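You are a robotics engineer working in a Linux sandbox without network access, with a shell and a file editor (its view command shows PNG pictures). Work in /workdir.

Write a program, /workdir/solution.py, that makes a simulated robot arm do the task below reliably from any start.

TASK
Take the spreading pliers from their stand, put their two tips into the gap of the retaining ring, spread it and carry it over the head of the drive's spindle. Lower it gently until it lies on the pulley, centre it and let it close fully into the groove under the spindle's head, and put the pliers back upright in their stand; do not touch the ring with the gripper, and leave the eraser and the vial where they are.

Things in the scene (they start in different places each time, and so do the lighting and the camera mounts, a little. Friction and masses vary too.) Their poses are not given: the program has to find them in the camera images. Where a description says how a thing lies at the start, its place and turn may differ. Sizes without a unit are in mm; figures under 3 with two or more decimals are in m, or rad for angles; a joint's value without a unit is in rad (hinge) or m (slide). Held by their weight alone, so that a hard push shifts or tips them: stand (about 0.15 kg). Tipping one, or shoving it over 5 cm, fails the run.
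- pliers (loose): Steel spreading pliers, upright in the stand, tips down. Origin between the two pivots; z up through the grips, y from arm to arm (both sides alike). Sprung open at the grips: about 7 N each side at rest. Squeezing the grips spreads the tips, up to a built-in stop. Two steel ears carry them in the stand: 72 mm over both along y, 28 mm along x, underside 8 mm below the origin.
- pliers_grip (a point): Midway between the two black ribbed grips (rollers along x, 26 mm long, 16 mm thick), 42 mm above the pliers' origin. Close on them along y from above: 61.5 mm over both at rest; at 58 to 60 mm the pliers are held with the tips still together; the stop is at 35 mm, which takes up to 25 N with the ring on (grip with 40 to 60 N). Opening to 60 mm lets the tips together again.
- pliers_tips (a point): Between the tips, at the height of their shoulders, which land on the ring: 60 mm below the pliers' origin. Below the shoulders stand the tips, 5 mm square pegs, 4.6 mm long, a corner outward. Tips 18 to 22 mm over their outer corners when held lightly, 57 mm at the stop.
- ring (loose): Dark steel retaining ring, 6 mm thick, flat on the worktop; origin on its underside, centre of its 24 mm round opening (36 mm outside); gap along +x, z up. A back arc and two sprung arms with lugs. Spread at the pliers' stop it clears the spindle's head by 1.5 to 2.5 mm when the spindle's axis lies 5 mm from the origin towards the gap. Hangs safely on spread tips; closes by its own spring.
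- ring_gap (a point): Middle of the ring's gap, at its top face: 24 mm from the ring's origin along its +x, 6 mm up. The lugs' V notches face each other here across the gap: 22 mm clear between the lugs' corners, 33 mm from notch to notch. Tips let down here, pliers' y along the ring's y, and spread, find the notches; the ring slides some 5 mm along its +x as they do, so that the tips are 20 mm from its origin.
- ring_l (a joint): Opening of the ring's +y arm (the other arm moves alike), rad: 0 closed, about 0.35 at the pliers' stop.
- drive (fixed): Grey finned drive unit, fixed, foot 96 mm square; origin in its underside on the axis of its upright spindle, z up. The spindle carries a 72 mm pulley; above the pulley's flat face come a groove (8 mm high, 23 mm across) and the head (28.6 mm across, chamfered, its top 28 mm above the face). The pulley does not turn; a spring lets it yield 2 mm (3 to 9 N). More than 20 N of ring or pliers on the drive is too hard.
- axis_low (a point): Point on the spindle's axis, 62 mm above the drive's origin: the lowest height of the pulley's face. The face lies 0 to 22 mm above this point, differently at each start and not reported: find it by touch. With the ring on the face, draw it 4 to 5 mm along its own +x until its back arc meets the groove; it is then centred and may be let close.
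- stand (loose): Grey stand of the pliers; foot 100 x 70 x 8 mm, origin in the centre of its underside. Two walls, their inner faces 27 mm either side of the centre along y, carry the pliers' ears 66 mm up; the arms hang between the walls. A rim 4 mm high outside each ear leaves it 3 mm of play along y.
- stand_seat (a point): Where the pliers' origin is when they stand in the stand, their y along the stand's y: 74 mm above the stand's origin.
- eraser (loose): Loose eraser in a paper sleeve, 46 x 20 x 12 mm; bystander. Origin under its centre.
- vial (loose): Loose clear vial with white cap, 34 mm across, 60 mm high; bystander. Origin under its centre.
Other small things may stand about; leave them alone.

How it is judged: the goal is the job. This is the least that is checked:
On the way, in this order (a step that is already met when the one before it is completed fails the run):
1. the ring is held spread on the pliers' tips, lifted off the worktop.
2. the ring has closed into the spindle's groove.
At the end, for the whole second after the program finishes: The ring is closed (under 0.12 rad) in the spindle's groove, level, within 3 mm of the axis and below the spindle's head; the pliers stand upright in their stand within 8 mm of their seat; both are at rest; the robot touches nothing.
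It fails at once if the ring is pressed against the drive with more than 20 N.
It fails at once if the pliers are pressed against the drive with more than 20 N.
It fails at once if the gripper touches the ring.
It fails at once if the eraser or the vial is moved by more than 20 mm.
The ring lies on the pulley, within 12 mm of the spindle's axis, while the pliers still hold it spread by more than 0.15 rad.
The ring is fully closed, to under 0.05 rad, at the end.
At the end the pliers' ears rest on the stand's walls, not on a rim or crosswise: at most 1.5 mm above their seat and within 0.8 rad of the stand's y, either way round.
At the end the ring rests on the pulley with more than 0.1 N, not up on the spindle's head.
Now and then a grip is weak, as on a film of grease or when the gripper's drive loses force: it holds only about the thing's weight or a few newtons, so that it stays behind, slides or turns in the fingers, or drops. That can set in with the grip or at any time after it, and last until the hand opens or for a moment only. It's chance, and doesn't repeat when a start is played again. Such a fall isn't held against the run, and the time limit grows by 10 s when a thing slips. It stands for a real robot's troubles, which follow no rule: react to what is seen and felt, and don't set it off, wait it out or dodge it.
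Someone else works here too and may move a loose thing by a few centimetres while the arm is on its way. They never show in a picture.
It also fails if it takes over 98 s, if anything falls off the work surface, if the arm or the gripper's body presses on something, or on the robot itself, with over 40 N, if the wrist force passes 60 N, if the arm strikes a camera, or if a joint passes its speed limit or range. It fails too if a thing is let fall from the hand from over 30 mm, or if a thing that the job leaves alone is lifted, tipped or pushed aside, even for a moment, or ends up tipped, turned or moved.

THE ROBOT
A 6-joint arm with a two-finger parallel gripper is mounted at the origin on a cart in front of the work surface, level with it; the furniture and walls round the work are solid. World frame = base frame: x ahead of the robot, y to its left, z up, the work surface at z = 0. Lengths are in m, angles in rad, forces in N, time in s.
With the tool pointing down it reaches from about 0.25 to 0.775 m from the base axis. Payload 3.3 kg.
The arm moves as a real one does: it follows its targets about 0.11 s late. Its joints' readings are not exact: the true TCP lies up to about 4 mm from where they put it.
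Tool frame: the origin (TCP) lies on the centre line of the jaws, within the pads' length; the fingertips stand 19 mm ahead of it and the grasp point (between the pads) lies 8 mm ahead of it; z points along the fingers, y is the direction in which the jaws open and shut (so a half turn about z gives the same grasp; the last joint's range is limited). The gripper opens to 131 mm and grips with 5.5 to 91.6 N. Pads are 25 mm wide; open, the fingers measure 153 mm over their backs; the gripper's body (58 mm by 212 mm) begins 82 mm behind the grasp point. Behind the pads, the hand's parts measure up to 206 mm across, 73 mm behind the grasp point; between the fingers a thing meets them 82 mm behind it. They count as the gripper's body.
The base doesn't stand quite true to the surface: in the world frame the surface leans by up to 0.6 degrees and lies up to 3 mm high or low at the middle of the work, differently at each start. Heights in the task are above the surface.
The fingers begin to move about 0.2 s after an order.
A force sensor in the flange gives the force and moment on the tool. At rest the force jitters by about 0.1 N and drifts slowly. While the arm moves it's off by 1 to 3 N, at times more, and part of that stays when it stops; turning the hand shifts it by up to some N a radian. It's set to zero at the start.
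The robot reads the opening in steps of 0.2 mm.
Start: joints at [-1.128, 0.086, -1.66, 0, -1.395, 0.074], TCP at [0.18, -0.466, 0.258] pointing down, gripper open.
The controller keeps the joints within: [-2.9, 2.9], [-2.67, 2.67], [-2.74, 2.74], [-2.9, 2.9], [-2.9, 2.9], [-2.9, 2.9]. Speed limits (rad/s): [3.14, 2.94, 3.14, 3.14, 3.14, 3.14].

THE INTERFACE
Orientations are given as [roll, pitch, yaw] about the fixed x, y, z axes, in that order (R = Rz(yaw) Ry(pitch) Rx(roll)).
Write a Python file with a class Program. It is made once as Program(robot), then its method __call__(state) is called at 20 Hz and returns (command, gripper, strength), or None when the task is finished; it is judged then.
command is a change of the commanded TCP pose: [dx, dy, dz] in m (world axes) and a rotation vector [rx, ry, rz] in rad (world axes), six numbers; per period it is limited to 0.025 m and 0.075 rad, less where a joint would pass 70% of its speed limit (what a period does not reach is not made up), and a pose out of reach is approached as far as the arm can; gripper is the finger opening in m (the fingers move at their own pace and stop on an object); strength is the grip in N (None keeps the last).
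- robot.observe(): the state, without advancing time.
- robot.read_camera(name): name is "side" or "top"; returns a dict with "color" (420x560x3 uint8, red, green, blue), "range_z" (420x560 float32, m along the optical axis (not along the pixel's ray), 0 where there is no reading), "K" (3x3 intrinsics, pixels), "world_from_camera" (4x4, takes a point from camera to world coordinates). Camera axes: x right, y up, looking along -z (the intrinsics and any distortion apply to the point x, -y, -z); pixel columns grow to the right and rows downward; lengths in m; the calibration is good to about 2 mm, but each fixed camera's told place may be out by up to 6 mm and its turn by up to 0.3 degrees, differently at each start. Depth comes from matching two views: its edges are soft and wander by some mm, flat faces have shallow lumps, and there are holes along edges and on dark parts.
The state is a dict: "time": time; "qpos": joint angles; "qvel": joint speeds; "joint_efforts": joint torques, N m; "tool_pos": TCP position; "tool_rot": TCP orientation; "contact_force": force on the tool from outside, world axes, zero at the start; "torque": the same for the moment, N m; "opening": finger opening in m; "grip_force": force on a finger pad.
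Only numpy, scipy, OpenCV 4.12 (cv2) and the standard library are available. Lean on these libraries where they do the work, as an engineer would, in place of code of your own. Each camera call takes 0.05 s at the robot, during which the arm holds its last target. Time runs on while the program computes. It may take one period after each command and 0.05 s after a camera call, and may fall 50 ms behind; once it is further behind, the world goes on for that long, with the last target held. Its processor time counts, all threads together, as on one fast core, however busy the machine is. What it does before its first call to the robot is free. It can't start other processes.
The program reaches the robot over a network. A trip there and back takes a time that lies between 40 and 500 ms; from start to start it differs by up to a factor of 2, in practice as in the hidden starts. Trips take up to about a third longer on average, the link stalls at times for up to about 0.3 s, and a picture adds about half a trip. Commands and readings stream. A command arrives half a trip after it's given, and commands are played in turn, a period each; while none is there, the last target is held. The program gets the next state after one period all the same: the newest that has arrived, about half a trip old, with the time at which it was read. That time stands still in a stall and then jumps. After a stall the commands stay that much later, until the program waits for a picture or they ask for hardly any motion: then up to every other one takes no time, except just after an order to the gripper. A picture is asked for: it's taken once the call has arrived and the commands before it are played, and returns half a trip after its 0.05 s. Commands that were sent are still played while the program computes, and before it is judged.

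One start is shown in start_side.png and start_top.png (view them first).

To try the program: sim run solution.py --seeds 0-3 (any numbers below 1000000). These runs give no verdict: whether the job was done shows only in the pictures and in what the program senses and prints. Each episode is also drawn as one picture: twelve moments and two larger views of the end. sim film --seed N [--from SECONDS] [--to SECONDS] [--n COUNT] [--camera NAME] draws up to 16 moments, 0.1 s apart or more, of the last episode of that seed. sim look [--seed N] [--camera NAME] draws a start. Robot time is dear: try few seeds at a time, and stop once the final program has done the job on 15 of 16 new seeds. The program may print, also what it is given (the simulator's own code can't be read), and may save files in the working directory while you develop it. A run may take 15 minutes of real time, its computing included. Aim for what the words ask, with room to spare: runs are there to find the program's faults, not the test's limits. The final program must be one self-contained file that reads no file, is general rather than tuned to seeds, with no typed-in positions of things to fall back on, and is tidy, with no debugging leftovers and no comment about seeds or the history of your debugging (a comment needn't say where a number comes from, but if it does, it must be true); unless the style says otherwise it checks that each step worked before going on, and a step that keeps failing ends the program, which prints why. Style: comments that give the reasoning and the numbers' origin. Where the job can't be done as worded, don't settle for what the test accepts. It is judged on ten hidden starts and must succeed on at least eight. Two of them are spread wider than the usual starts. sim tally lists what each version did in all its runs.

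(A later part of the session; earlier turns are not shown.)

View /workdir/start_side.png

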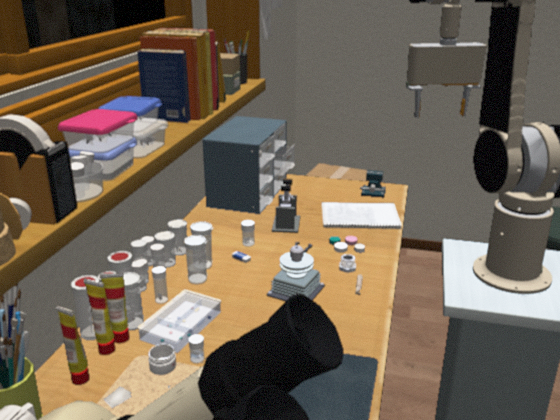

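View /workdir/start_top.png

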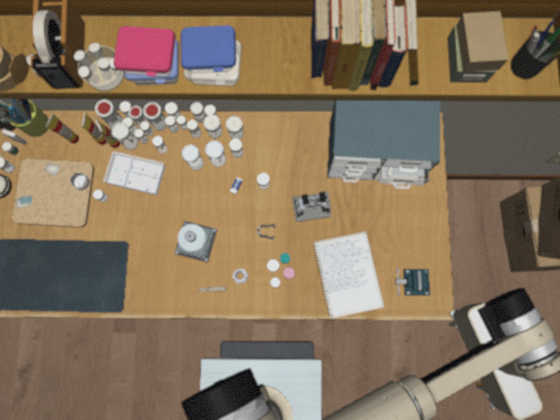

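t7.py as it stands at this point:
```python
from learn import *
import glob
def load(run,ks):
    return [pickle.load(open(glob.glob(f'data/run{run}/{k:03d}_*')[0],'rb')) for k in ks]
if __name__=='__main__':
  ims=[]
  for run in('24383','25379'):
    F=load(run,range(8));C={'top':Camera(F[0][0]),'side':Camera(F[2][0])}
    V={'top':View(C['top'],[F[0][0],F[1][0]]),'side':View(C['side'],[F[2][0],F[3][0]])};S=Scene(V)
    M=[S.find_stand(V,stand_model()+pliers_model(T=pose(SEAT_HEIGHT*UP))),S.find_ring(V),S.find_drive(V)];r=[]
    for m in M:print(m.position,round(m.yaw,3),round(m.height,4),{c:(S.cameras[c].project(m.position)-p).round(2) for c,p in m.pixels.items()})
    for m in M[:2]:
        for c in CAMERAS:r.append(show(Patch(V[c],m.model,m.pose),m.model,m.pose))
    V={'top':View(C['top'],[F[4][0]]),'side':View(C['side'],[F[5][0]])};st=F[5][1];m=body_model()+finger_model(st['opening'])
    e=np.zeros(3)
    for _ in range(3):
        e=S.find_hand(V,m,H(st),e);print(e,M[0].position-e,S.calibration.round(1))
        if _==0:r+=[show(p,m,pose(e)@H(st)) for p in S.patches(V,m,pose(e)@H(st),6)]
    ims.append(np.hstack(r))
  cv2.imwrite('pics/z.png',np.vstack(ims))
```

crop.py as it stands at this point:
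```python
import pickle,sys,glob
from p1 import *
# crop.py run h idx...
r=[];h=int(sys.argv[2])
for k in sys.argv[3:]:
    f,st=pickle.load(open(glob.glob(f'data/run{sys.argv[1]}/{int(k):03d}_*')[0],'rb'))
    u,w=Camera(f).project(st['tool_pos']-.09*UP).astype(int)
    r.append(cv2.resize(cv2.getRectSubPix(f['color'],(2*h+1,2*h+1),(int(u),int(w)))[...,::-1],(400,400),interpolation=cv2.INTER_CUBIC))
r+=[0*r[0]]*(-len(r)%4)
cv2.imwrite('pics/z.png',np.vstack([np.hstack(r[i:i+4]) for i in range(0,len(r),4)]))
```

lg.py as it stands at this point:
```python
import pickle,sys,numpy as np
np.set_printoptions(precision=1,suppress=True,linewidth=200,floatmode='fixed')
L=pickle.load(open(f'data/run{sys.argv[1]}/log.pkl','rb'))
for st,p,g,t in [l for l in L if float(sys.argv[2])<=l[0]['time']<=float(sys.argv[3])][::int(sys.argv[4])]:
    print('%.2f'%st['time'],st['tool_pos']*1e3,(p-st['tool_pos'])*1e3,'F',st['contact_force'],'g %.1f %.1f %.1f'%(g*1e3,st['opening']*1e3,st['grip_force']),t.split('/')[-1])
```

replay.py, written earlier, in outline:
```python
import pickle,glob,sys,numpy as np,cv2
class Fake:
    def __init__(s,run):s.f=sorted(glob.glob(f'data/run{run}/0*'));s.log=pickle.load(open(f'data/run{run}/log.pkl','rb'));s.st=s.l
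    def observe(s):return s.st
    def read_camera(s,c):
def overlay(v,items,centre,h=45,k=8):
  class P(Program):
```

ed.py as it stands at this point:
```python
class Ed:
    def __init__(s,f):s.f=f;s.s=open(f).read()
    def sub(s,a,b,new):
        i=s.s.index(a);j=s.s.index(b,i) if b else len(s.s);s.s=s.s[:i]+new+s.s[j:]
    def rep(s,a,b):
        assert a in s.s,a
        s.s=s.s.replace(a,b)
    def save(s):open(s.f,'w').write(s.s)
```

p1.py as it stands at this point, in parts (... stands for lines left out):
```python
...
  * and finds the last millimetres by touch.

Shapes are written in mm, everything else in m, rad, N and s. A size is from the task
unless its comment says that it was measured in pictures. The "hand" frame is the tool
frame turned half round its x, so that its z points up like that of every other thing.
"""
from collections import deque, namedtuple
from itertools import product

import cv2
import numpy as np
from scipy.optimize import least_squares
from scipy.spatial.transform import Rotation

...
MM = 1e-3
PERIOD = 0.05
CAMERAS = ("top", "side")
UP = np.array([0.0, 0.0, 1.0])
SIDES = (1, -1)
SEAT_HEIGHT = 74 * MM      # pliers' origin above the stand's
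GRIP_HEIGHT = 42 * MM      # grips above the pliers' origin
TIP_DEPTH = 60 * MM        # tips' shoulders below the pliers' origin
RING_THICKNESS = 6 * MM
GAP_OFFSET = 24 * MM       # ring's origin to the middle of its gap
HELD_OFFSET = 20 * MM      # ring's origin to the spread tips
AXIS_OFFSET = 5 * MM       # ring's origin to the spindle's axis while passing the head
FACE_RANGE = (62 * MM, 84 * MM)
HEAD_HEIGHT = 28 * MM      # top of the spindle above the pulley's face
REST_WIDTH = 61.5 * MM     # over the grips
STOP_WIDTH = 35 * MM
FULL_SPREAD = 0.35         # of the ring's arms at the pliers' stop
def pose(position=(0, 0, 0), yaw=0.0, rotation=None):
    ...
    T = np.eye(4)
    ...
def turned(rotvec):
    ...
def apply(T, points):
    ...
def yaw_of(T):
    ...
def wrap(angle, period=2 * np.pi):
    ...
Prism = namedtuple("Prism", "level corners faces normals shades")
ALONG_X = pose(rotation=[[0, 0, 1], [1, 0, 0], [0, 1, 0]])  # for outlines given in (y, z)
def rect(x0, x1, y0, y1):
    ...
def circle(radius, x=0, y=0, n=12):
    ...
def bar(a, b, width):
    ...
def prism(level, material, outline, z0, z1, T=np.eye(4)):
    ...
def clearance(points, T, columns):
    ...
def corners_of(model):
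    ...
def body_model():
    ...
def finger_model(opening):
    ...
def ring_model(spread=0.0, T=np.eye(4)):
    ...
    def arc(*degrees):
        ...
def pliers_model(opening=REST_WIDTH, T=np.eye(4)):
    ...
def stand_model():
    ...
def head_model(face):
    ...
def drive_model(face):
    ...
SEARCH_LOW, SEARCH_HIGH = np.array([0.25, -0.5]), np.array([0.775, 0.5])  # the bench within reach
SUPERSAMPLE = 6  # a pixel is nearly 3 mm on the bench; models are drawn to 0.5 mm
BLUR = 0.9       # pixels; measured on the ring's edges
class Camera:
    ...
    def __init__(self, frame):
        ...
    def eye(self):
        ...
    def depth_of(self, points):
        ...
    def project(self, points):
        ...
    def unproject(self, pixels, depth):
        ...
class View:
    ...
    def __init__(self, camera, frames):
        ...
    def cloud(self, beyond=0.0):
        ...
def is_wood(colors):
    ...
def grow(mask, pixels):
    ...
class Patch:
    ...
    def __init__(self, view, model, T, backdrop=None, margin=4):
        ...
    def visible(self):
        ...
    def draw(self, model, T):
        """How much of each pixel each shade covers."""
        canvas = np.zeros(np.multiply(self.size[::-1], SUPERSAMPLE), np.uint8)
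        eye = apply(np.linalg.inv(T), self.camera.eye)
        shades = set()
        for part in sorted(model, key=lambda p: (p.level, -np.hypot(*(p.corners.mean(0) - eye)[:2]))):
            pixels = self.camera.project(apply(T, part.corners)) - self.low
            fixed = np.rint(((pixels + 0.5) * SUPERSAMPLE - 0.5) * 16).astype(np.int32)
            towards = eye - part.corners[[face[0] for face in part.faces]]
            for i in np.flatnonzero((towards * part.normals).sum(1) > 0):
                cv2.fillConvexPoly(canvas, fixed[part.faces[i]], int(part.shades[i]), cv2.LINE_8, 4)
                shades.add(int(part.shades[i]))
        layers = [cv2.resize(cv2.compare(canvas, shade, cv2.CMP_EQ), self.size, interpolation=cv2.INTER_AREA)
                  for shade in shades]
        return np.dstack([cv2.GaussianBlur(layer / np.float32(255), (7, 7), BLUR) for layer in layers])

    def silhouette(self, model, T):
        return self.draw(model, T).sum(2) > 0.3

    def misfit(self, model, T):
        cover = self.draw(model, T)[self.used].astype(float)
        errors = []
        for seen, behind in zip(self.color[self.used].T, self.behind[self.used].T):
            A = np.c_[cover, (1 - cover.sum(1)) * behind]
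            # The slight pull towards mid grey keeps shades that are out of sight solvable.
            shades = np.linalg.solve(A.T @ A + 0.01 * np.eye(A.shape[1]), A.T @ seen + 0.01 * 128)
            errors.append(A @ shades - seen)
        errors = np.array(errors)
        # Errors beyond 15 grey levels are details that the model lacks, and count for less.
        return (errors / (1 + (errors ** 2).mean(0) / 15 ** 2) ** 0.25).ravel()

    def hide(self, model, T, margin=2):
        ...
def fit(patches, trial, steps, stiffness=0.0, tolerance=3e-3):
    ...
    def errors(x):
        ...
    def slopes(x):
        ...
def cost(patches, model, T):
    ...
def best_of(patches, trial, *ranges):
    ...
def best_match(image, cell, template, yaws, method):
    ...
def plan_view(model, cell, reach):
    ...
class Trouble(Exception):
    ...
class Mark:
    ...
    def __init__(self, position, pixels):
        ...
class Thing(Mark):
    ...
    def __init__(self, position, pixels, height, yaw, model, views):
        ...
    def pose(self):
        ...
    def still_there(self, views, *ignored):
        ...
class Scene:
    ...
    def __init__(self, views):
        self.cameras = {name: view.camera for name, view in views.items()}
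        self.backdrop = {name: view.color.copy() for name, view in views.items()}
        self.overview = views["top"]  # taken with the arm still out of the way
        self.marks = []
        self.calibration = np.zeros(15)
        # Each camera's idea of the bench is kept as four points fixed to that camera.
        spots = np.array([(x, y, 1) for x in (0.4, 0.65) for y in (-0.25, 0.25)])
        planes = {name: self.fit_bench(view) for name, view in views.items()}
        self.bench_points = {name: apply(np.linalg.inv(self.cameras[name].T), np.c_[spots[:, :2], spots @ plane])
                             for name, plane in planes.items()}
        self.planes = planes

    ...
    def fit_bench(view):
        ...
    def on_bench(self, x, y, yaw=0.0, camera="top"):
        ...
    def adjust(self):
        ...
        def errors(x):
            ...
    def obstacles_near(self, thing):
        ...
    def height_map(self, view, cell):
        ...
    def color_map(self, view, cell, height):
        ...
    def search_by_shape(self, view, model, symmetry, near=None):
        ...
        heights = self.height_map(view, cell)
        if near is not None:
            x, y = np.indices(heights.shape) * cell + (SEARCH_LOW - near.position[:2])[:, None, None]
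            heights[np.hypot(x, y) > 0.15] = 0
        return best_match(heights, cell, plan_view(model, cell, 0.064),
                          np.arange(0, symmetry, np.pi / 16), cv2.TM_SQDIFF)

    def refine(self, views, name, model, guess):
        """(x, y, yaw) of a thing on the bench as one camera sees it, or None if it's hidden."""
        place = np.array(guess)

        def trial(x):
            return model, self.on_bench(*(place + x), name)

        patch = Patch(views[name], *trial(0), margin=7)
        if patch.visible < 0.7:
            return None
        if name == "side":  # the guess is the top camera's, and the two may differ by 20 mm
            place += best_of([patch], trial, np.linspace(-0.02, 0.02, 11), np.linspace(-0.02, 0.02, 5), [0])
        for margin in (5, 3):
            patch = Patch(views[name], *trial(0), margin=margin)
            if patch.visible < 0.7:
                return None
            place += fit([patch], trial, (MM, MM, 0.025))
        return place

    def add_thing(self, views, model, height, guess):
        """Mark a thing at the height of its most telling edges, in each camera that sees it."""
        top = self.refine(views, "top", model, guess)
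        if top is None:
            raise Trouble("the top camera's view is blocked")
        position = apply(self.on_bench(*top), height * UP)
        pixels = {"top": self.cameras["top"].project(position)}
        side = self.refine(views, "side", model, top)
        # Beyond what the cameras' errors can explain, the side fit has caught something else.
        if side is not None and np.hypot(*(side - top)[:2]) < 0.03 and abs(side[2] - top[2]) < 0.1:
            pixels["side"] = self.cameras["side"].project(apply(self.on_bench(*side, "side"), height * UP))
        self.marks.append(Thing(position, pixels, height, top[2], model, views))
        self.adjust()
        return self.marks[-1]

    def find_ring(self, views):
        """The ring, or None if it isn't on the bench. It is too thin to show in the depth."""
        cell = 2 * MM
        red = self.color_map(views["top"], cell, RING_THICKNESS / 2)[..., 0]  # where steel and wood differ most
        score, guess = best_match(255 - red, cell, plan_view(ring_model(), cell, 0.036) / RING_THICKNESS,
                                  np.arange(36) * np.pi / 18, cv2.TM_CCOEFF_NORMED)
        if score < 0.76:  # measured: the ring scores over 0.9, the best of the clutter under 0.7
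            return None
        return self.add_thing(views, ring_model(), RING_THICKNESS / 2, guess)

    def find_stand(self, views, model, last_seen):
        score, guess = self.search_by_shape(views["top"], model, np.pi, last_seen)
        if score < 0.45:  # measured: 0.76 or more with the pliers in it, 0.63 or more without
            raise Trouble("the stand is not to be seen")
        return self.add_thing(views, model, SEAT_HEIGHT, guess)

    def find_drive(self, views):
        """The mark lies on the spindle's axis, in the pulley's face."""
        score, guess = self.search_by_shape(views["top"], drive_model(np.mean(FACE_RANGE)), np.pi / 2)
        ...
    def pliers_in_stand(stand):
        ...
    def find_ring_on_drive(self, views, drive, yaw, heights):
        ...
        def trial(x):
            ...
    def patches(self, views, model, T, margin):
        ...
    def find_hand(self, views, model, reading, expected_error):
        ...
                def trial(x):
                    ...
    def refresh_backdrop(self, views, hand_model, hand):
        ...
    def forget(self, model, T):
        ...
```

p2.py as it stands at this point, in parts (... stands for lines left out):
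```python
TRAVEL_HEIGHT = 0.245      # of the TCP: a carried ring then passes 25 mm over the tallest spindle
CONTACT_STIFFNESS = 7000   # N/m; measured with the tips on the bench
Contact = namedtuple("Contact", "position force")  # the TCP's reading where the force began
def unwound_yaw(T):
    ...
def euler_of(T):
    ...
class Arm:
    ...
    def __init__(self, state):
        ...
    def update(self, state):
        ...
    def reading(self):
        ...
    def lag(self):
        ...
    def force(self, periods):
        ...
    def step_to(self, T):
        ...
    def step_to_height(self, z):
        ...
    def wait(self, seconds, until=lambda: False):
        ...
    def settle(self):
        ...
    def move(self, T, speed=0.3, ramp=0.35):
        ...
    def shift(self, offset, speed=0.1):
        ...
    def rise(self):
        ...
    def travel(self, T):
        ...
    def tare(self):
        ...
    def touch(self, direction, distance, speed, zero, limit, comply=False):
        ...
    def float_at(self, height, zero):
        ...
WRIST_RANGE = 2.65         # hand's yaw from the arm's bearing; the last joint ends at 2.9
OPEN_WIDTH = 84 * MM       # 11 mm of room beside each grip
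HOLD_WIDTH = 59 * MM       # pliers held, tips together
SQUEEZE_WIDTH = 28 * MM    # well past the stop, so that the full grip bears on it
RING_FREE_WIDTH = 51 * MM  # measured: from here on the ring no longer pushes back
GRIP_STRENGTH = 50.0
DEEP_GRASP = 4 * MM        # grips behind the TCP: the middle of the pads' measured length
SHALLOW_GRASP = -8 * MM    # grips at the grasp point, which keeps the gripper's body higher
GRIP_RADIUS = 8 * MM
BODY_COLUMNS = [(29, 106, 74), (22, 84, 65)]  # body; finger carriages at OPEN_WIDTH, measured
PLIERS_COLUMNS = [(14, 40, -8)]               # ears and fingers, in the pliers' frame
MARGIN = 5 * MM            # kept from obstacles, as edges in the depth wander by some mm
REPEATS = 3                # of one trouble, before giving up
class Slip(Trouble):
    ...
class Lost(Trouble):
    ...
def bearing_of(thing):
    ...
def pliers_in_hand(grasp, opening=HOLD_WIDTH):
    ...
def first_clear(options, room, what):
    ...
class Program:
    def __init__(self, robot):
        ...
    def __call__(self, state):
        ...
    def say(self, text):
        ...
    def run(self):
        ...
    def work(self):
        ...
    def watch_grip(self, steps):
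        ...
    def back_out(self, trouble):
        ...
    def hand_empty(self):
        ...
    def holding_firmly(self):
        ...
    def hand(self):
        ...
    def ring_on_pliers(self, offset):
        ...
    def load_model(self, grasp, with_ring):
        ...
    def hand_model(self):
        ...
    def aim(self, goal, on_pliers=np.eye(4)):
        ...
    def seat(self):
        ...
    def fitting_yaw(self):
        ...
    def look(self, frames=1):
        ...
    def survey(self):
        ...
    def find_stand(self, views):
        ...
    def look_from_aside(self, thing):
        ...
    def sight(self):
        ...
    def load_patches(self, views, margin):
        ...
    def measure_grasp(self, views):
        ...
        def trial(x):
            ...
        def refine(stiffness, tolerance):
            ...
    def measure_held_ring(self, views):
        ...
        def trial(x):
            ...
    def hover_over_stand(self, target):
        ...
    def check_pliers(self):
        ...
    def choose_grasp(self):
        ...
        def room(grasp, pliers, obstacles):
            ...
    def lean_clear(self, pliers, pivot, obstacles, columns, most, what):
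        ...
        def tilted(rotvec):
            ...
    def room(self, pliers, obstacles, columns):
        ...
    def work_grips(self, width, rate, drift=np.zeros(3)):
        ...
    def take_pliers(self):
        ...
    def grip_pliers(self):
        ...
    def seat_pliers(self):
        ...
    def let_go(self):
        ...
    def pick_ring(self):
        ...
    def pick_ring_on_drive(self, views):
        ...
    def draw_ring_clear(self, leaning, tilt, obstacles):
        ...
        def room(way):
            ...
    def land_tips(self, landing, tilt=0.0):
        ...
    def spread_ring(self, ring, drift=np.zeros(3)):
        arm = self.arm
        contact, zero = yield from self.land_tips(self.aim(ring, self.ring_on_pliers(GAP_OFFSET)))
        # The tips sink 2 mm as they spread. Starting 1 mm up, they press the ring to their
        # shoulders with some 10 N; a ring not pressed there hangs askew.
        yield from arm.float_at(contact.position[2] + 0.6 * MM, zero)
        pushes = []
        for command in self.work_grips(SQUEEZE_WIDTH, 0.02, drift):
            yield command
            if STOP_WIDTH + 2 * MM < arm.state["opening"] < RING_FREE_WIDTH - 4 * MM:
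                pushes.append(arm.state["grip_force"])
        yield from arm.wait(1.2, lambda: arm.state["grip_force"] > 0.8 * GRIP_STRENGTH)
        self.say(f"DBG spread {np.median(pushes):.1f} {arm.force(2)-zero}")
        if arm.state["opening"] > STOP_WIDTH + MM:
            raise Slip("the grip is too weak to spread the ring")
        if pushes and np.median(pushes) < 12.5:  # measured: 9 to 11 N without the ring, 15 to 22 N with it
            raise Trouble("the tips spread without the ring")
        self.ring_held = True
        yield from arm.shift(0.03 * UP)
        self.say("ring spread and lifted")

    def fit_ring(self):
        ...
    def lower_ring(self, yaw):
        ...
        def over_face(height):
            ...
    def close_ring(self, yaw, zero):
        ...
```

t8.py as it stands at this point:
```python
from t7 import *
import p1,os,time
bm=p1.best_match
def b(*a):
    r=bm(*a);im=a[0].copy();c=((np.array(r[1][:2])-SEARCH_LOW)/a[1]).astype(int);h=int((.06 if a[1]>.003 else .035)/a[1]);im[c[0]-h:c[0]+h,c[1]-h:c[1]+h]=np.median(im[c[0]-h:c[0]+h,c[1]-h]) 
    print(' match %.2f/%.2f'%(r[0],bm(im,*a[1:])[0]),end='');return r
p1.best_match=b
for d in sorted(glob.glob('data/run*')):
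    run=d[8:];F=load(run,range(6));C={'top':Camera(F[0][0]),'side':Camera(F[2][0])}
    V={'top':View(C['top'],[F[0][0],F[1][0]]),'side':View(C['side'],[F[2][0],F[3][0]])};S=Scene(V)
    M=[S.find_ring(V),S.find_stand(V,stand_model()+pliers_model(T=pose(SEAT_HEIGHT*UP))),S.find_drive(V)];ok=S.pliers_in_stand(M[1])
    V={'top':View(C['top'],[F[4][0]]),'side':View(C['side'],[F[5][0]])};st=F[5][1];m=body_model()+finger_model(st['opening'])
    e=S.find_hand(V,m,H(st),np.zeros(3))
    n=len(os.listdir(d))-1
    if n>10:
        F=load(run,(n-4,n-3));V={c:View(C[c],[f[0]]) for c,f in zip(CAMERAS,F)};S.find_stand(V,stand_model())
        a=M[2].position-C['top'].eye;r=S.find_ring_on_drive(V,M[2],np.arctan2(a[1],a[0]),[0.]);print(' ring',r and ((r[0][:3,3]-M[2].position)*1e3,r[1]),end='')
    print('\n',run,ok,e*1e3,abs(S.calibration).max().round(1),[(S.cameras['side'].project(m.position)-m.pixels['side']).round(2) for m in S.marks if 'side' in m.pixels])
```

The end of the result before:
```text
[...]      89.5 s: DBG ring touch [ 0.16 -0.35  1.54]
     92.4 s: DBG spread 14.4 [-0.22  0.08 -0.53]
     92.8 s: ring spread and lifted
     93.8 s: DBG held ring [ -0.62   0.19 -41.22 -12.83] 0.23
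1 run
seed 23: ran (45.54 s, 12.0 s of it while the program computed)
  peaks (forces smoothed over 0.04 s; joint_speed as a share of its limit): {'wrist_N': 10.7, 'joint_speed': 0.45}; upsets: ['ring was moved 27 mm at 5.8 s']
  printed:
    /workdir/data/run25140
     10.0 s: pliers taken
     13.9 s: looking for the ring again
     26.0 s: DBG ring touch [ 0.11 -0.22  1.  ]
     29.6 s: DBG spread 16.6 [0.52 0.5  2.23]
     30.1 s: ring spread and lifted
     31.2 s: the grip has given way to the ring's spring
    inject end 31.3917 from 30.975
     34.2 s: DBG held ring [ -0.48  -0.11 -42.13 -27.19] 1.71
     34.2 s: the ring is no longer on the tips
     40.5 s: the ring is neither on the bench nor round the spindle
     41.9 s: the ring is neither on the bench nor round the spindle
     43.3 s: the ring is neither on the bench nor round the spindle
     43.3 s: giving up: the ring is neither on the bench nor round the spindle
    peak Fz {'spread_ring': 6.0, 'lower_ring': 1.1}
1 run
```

```bash
cd /workdir; python3 - <<'E'
from t7 import *
import os
run='25140';n=len(os.listdir('data/run'+run))-1;F=load(run,(n-2,n-1))
a=np.hstack([cv2.resize(f[0]['color'][110:370,100:400,::-1],None,fx=8/3,fy=8/3,interpolation=2) for f in F]);cv2.imwrite('pics/z1.png',a)
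for f in sorted(glob.glob('data/run28060/0*top*')):print(f[-11:-8],round(pickle.load(open(f,'rb'))[1]['time'],1),end='; ')
E
python3 crop.py 28060 36 14 15 18 19;python3 -c "
import cv2,numpy as np
cv2.imwrite('pics/z.png',np.vstack([cv2.imread(f'pics/{n}.png') for n in('z1','z')]))"; python3 lg.py 28060 47 60 12
```

View /workdir/pics/z.png

```text
000 0.1; 001 0.3; 004 6.5; 006 12.9; 008 24.4; 010 35.3; 012 45.4; 014 48.7; 016 63.0; 018 66.3; 020 80.6; 022 83.4; 024 93.6; 47.02 [340.6 245.3 245.5] [  8.7 -10.5  -0.5] F [ 1.3  0.5 -1.3] g 59.0 59.3 7.0 move
47.62 [395.9 176.0 245.6] [ 23.1 -29.4  -0.6] F [ 2.5 -0.4 -1.5] g 59.0 59.3 7.0 move
48.23 [434.1 131.8 240.3] [ -2.1  -1.8 -14.0] F [ 3.0  0.3 -1.0] g 59.0 59.3 7.0 move
52.90 [432.1 129.9 225.0] [-0.0  0.2 -0.2] F [ 2.7  0.3 -1.2] g 50.8 58.8 7.2 work_grips
53.50 [432.0 129.8 224.9] [ 0.0  0.3 -0.1] F [ 2.5  0.5 -1.1] g 45.2 45.5 8.3 wait
54.09 [431.1 129.5 221.6] [-0.6  0.7 -6.1] F [ 2.7  0.3 -1.8] g 45.2 45.3 8.3 move
54.65 [430.1 129.9 196.6] [ 0.3  0.3 -1.8] F [ 3.1  0.3 -1.6] g 45.2 45.3 8.3 wait
55.29 [430.6 130.1 195.3] [-0.2  0.1 -1.7] F [ 2.5  0.1 -1.5] g 45.2 45.3 8.3 touch
55.90 [430.5 130.0 192.0] [-0.1  0.2 -1.4] F [ 2.8  0.5 -1.1] g 45.2 45.3 8.3 touch
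56.49 [430.5 130.0 189.1] [-0.1  0.2 -1.4] F [ 3.1  0.2 -1.2] g 45.2 45.3 8.3 touch
57.09 [430.5 130.0 186.1] [-0.1  0.2 -1.5] F [ 3.0  0.4 -0.0] g 45.2 45.3 8.4 touch
57.68 [429.5 129.5 185.7] [0.9 0.7 0.6] F [ 3.3  0.4 -0.8] g 45.2 45.3 8.3 float_at
58.29 [430.9 130.1 187.3] [-0.4  0.1 -0.9] F [ 2.8  0.1 -1.6] g 45.2 45.3 8.3 wait
58.89 [430.6 130.0 186.9] [-0.1  0.3 -0.6] F [ 2.8 -0.0 -1.5] g 42.4 45.3 8.3 spread_ring
59.49 [430.3 130.5 186.8] [ 0.2 -0.1 -0.5] F [ 2.8  0.1 -1.8] g 30.9 37.5 16.0 spread_ring
```

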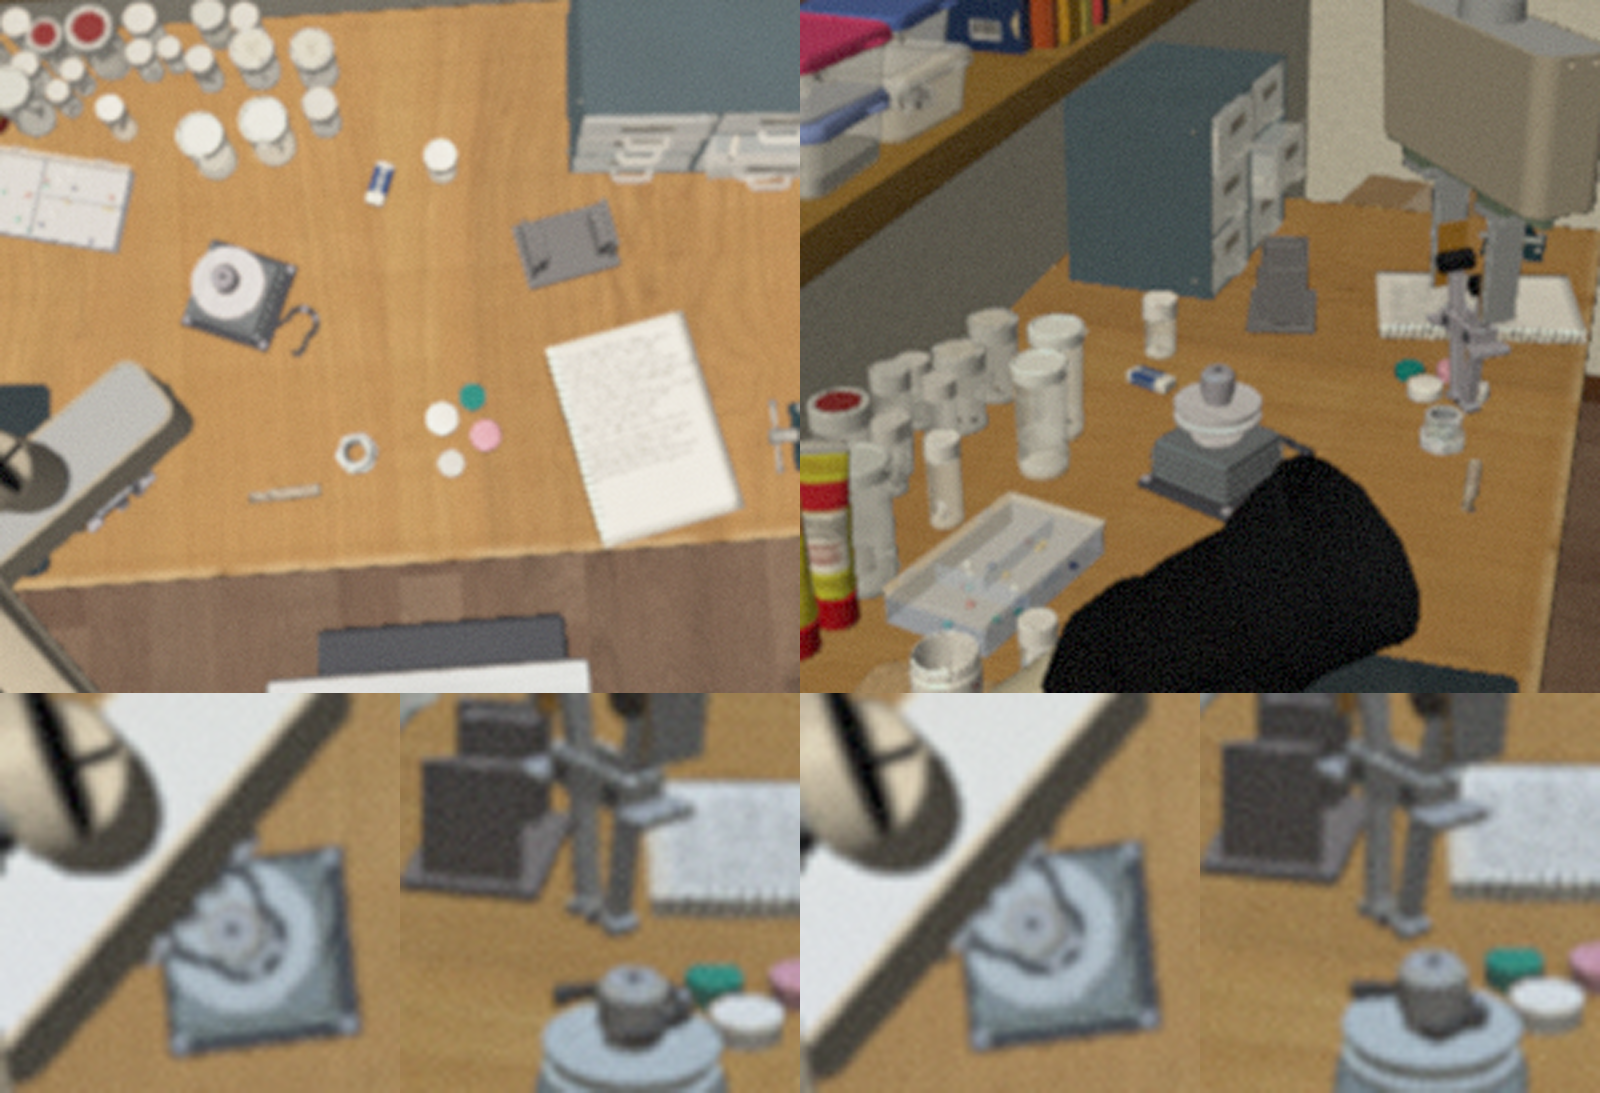

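```bash
cd /workdir; cat > t16.py <<'E'
from replay import *
import time
def timed(c,n):
    f=getattr(c,n)
    def g(*a,**k):
        t=time.process_time();r=f(*a,**k);print(n,'%.2f'%(time.process_time()-t),end='; ');return r
    setattr(c,n,g)
for n in('adjust','find_hand','find_ring','find_stand','find_drive','find_ring_on_drive','refresh_backdrop'):timed(Scene,n)
for n in('measure_grasp','measure_held_ring','lean_clear'):timed(Program,n)
class P(Program):
    def say(s,t):print() if 'DBG' not in str(t) else 0
r=Fake('28060');p=P(r)
for l in r.log:
    if l[0]['time']>55:break
    r.st=l[0];p(l[0])
S=p.scene;print(S.calibration)
for m in S.marks:print('  ',type(m).__name__,m.position*1e3,{c:S.cameras[c].project(m.position)-p for c,p in m.pixels.items()})
E
export OMP_NUM_THREADS=1 OPENBLAS_NUM_THREADS=1; python3 t16.py; python3 -m cProfile -s tottime t16.py | grep -A14 tottime | cut -c1-130
```

```text
adjust 0.01; find_ring 0.41; adjust 0.01; find_stand 0.93; adjust 0.01; find_drive 1.51; adjust 0.01; find_hand 0.56; 
adjust 0.02; find_hand 1.26; measure_grasp 0.38; lean_clear 0.00; refresh_backdrop 0.04; 
adjust 0.01; find_hand 1.85; measure_grasp 0.85; measure_held_ring 0.62; 
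adjust 0.01; find_hand 0.80; measure_grasp 0.25; 

refresh_backdrop 0.04; find_ring 0.09; find_ring_on_drive 0.87; adjust 0.01; find_hand 1.48; measure_grasp 1.45; [-0.04  0.48 -1.47 -0.23  0.19 -0.14 -0.02  0.06  0.53  0.44  0.29 -0.68 -0.35 -0.16 -1.  ]
   Thing [573.29   4.82   0.73] {'top': array([-0.01, -0.  ]), 'side': array([ 0.02, -0.11])}
   Thing [ 554.33 -195.18   72.05] {'top': array([-0.  , -0.02]), 'side': array([ 0.12, -0.  ])}
   Thing [422.87 119.33  69.94] {'top': array([0.01, 0.05]), 'side': array([-0.25,  0.05])}
   Mark [587.88  22.87 282.31] {'top': array([0., 0.]), 'side': array([-0.01,  0.06])}
   Mark [ 554.96 -193.01  330.43] {'top': array([0.01, 0.02]), 'side': array([-0.12,  0.03])}
   Mark [431.35 128.7  366.73] {'top': array([-0.01, -0.04]), 'side': array([0.22, 0.1 ])}
   ncalls  tottime  percall  cumtime  percall filename:lineno(function)
    26548    6.014    0.000    6.014    0.000 {compare}
    26552    1.572    0.000    1.572    0.000 {resize}
     1449    0.964    0.001   11.538    0.008 <string>:307(misfit)
     1532    0.926    0.001   10.241    0.007 <string>:288(draw)
    58429    0.867    0.000    1.132    0.000 _index_tricks_impl.py:344(__getitem__)
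    71951    0.416    0.000    0.416    0.000 {method 'reduce' of 'numpy.ufunc' objects}
    26552    0.337    0.000    0.337    0.000 {GaussianBlur}
     1534    0.282    0.000    0.316    0.000 _shape_base_impl.py:676(dstack)
    43698    0.212    0.000    0.218    0.000 <string>:59(apply)
       96    0.202    0.002    0.202    0.002 {matchTemplate}
    36826    0.199    0.000    0.209    0.000 <string>:224(project)
   107791    0.176    0.000    0.176    0.000 {fillConvexPoly}
    10174    0.166    0.000    1.120    0.000 <string>:95(prism)
   275044    0.108    0.000    0.109    0.000 {built-in method numpy.array}
```

```bash
cd /workdir; python3 - <<'E'
from ed import Ed
e=Ed('p1.py')
e.rep('''        layers = [cv2.resize(cv2.compare(canvas, shade, cv2.CMP_EQ), self.size, interpolation=cv2.INTER_AREA)
                  for shade in shades]
        return np.dstack([cv2.GaussianBlur(layer / np.float32(255), (7, 7), BLUR) for layer in layers])
''','''        layers = [cv2.resize((canvas == shade).view(np.uint8) * 255, self.size, interpolation=cv2.INTER_AREA)
                  for shade in shades]
        return np.array([cv2.GaussianBlur(layer / np.float32(255), (7, 7), BLUR) for layer in layers])
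''')
e.rep("self.draw(model, T).sum(2) > 0.3","self.draw(model, T).sum(0) > 0.3")
e.sub("        cover = self.draw(model, T)[self.used]","        # Errors beyond",'''        """Colour errors of the used pixels, with the best shades for this pose."""
        cover = self.draw(model, T)[:, self.used]
        bare = 1 - cover.sum(0)
        A = np.vstack([cover, bare], dtype=float)
        errors = []
        for seen, behind in zip(self.color[self.used].T, self.behind[self.used].T):
            A[-1] = bare * behind
            # The slight pull towards mid grey keeps shades that are out of sight solvable.
            shades = np.linalg.solve(A @ A.T + 0.01 * np.eye(len(A)), A @ seen + 0.01 * 128)
            errors.append(shades @ A - seen)
        errors = np.array(errors)
''')
e.sub("    def find_ring(self","    def find_stand",'''    def find_ring(self, views):
        """The ring, or None if it isn't on the bench. It is too thin to show in the depth."""
        cell = 2 * MM
        template = plan_view(ring_model(), cell, 0.036) / RING_THICKNESS
        red, first_red = (self.color_map(view, cell, RING_THICKNESS / 2)[..., 0]  # steel and wood differ most in red
                          for view in (views["top"], self.overview))
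        # Right beside another thing, the ring stands out only as a change from the first picture.
        for darkness, backdrops in ((255 - red, None), (np.maximum(first_red - red, 0), self.first_colors)):
            score, guess = best_match(darkness, cell, template, np.arange(36) * np.pi / 18, cv2.TM_CCOEFF_NORMED)
            if score > 0.73:  # measured: a ring in the open scores over 0.9, the clutter under 0.7
                return self.add_thing(views, ring_model(), RING_THICKNESS / 2, guess, backdrops)
        return None

''')
e.rep('''        self.backdrop = {name: view.color.copy() for name, view in views.items()}
''','''        self.first_colors = {name: view.color for name, view in views.items()}
        self.backdrop = {name: view.color.copy() for name, view in views.items()}  # kept up to date
''')
e.rep("def refine(self, views, name, model, guess):","def refine(self, views, name, model, guess, backdrops=None):")
e.rep("        place = np.array(guess)\n","        place, backdrop = np.array(guess), backdrops and backdrops[name]\n")
e.rep("*trial(0), margin=7)","*trial(0), backdrop, 7)");e.rep("*trial(0), margin=margin)","*trial(0), backdrop, margin)")
e.rep("def add_thing(self, views, model, height, guess):","def add_thing(self, views, model, height, guess, backdrops=None):")
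e.rep('"top", model, guess)','"top", model, guess, backdrops)');e.rep('"side", model, top)','"side", model, top, backdrops)')
e.rep('''                return self.add_thing(views, ring_model(), RING_THICKNESS / 2, guess, backdrops)
''','''                # If the depth there is well above the bench, it lies on top of something.
                if Patch(views["top"], ring_model(), self.on_bench(*guess)).visible >= 0.6:
                    return self.add_thing(views, ring_model(), RING_THICKNESS / 2, guess, backdrops)
''')
e.rep("if patch.visible < 0.7:","if patch.visible < enough:")
e.rep("backdrops and backdrops[name]\n","backdrops and backdrops[name]\n        enough = 0.5 if name == \"top\" else 0.7  # the side camera can be done without\n")
e.save()
e=Ed('p2.py')
e.sub("        pushes = []\n",'        self.say(f"DBG spread','''        pushes = []
        for command in chain(self.work_grips(SQUEEZE_WIDTH, 0.02, drift),
                             arm.wait(1.2, lambda: arm.state["grip_force"] > 0.8 * GRIP_STRENGTH)):
            yield command
            if STOP_WIDTH < arm.state["opening"] < STOP_WIDTH + 6 * MM:
                pushes.append(arm.state["grip_force"])
''')
e.rep("if pushes and np.median(pushes) < 12.5:  # measured: 9 to 11 N without the ring, 15 to 22 N with it","if pushes and np.median(pushes) < 12:  # measured: 9 N for the pliers alone, over 14 N with the ring")
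e.save()
e=Ed('p1.py');e.rep("import product","import chain, product");e.save()
E
export OMP_NUM_THREADS=1 OPENBLAS_NUM_THREADS=1; python3 t16.py | head -7; python3 - <<'E'
from t7 import *
import os,p1
bm=p1.best_match
def b(*a):
    r=bm(*a);print(' match %.2f'%r[0],np.array(r[1]));return r
p1.best_match=b
for run,ks in(('25140',None),('28060',(12,13))):
    F=load(run,range(4));C={'top':Camera(F[0][0]),'side':Camera(F[2][0])}
    V={'top':View(C['top'],[F[0][0],F[1][0]]),'side':View(C['side'],[F[2][0],F[3][0]])};S=Scene(V);S.find_ring(V)
    n=len(os.listdir('data/run'+run))-1;F=load(run,ks or(n-2,n-1));V={c:View(C[c],[f[0]]) for c,f in zip(CAMERAS,F)};r=S.find_ring(V);print(r and (r.position,r.yaw))
E
```

```text
adjust 0.00; find_ring 0.26; adjust 0.01; find_stand 0.47; adjust 0.01; find_drive 0.60; adjust 0.01; find_hand 0.19; 
adjust 0.01; find_hand 0.42; measure_grasp 0.19; lean_clear 0.00; refresh_backdrop 0.04; 
adjust 0.01; find_hand 0.72; measure_grasp 0.53; measure_held_ring 0.27; 
adjust 0.01; find_hand 0.33; measure_grasp 0.11; 

refresh_backdrop 0.03; find_ring 0.16; find_ring_on_drive 0.66; adjust 0.01; find_hand 0.63; measure_grasp 0.69; [-0.04  0.49 -1.46 -0.23  0.19 -0.12 -0.03  0.06  0.5   0.44  0.29 -0.7  -0.34 -0.16 -0.99]
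   Thing [573.33   4.84   0.76] {'top': array([-0.01, -0.  ]), 'side': array([ 0.01, -0.11])}
 match 0.91 [0.508  0.054  2.2689]
 match 0.59 [ 0.664  -0.204   5.9341]
 match 0.88 [0.508  0.106  2.4435]
(array([0.5076, 0.1055, 0.0028]), np.float64(2.3800957477287406))
 match 0.93 [0.572  0.004  0.8727]
 match 0.59 [ 0.552  -0.166   5.9341]
 match 0.63 [0.424  0.12   1.2217]
None
```

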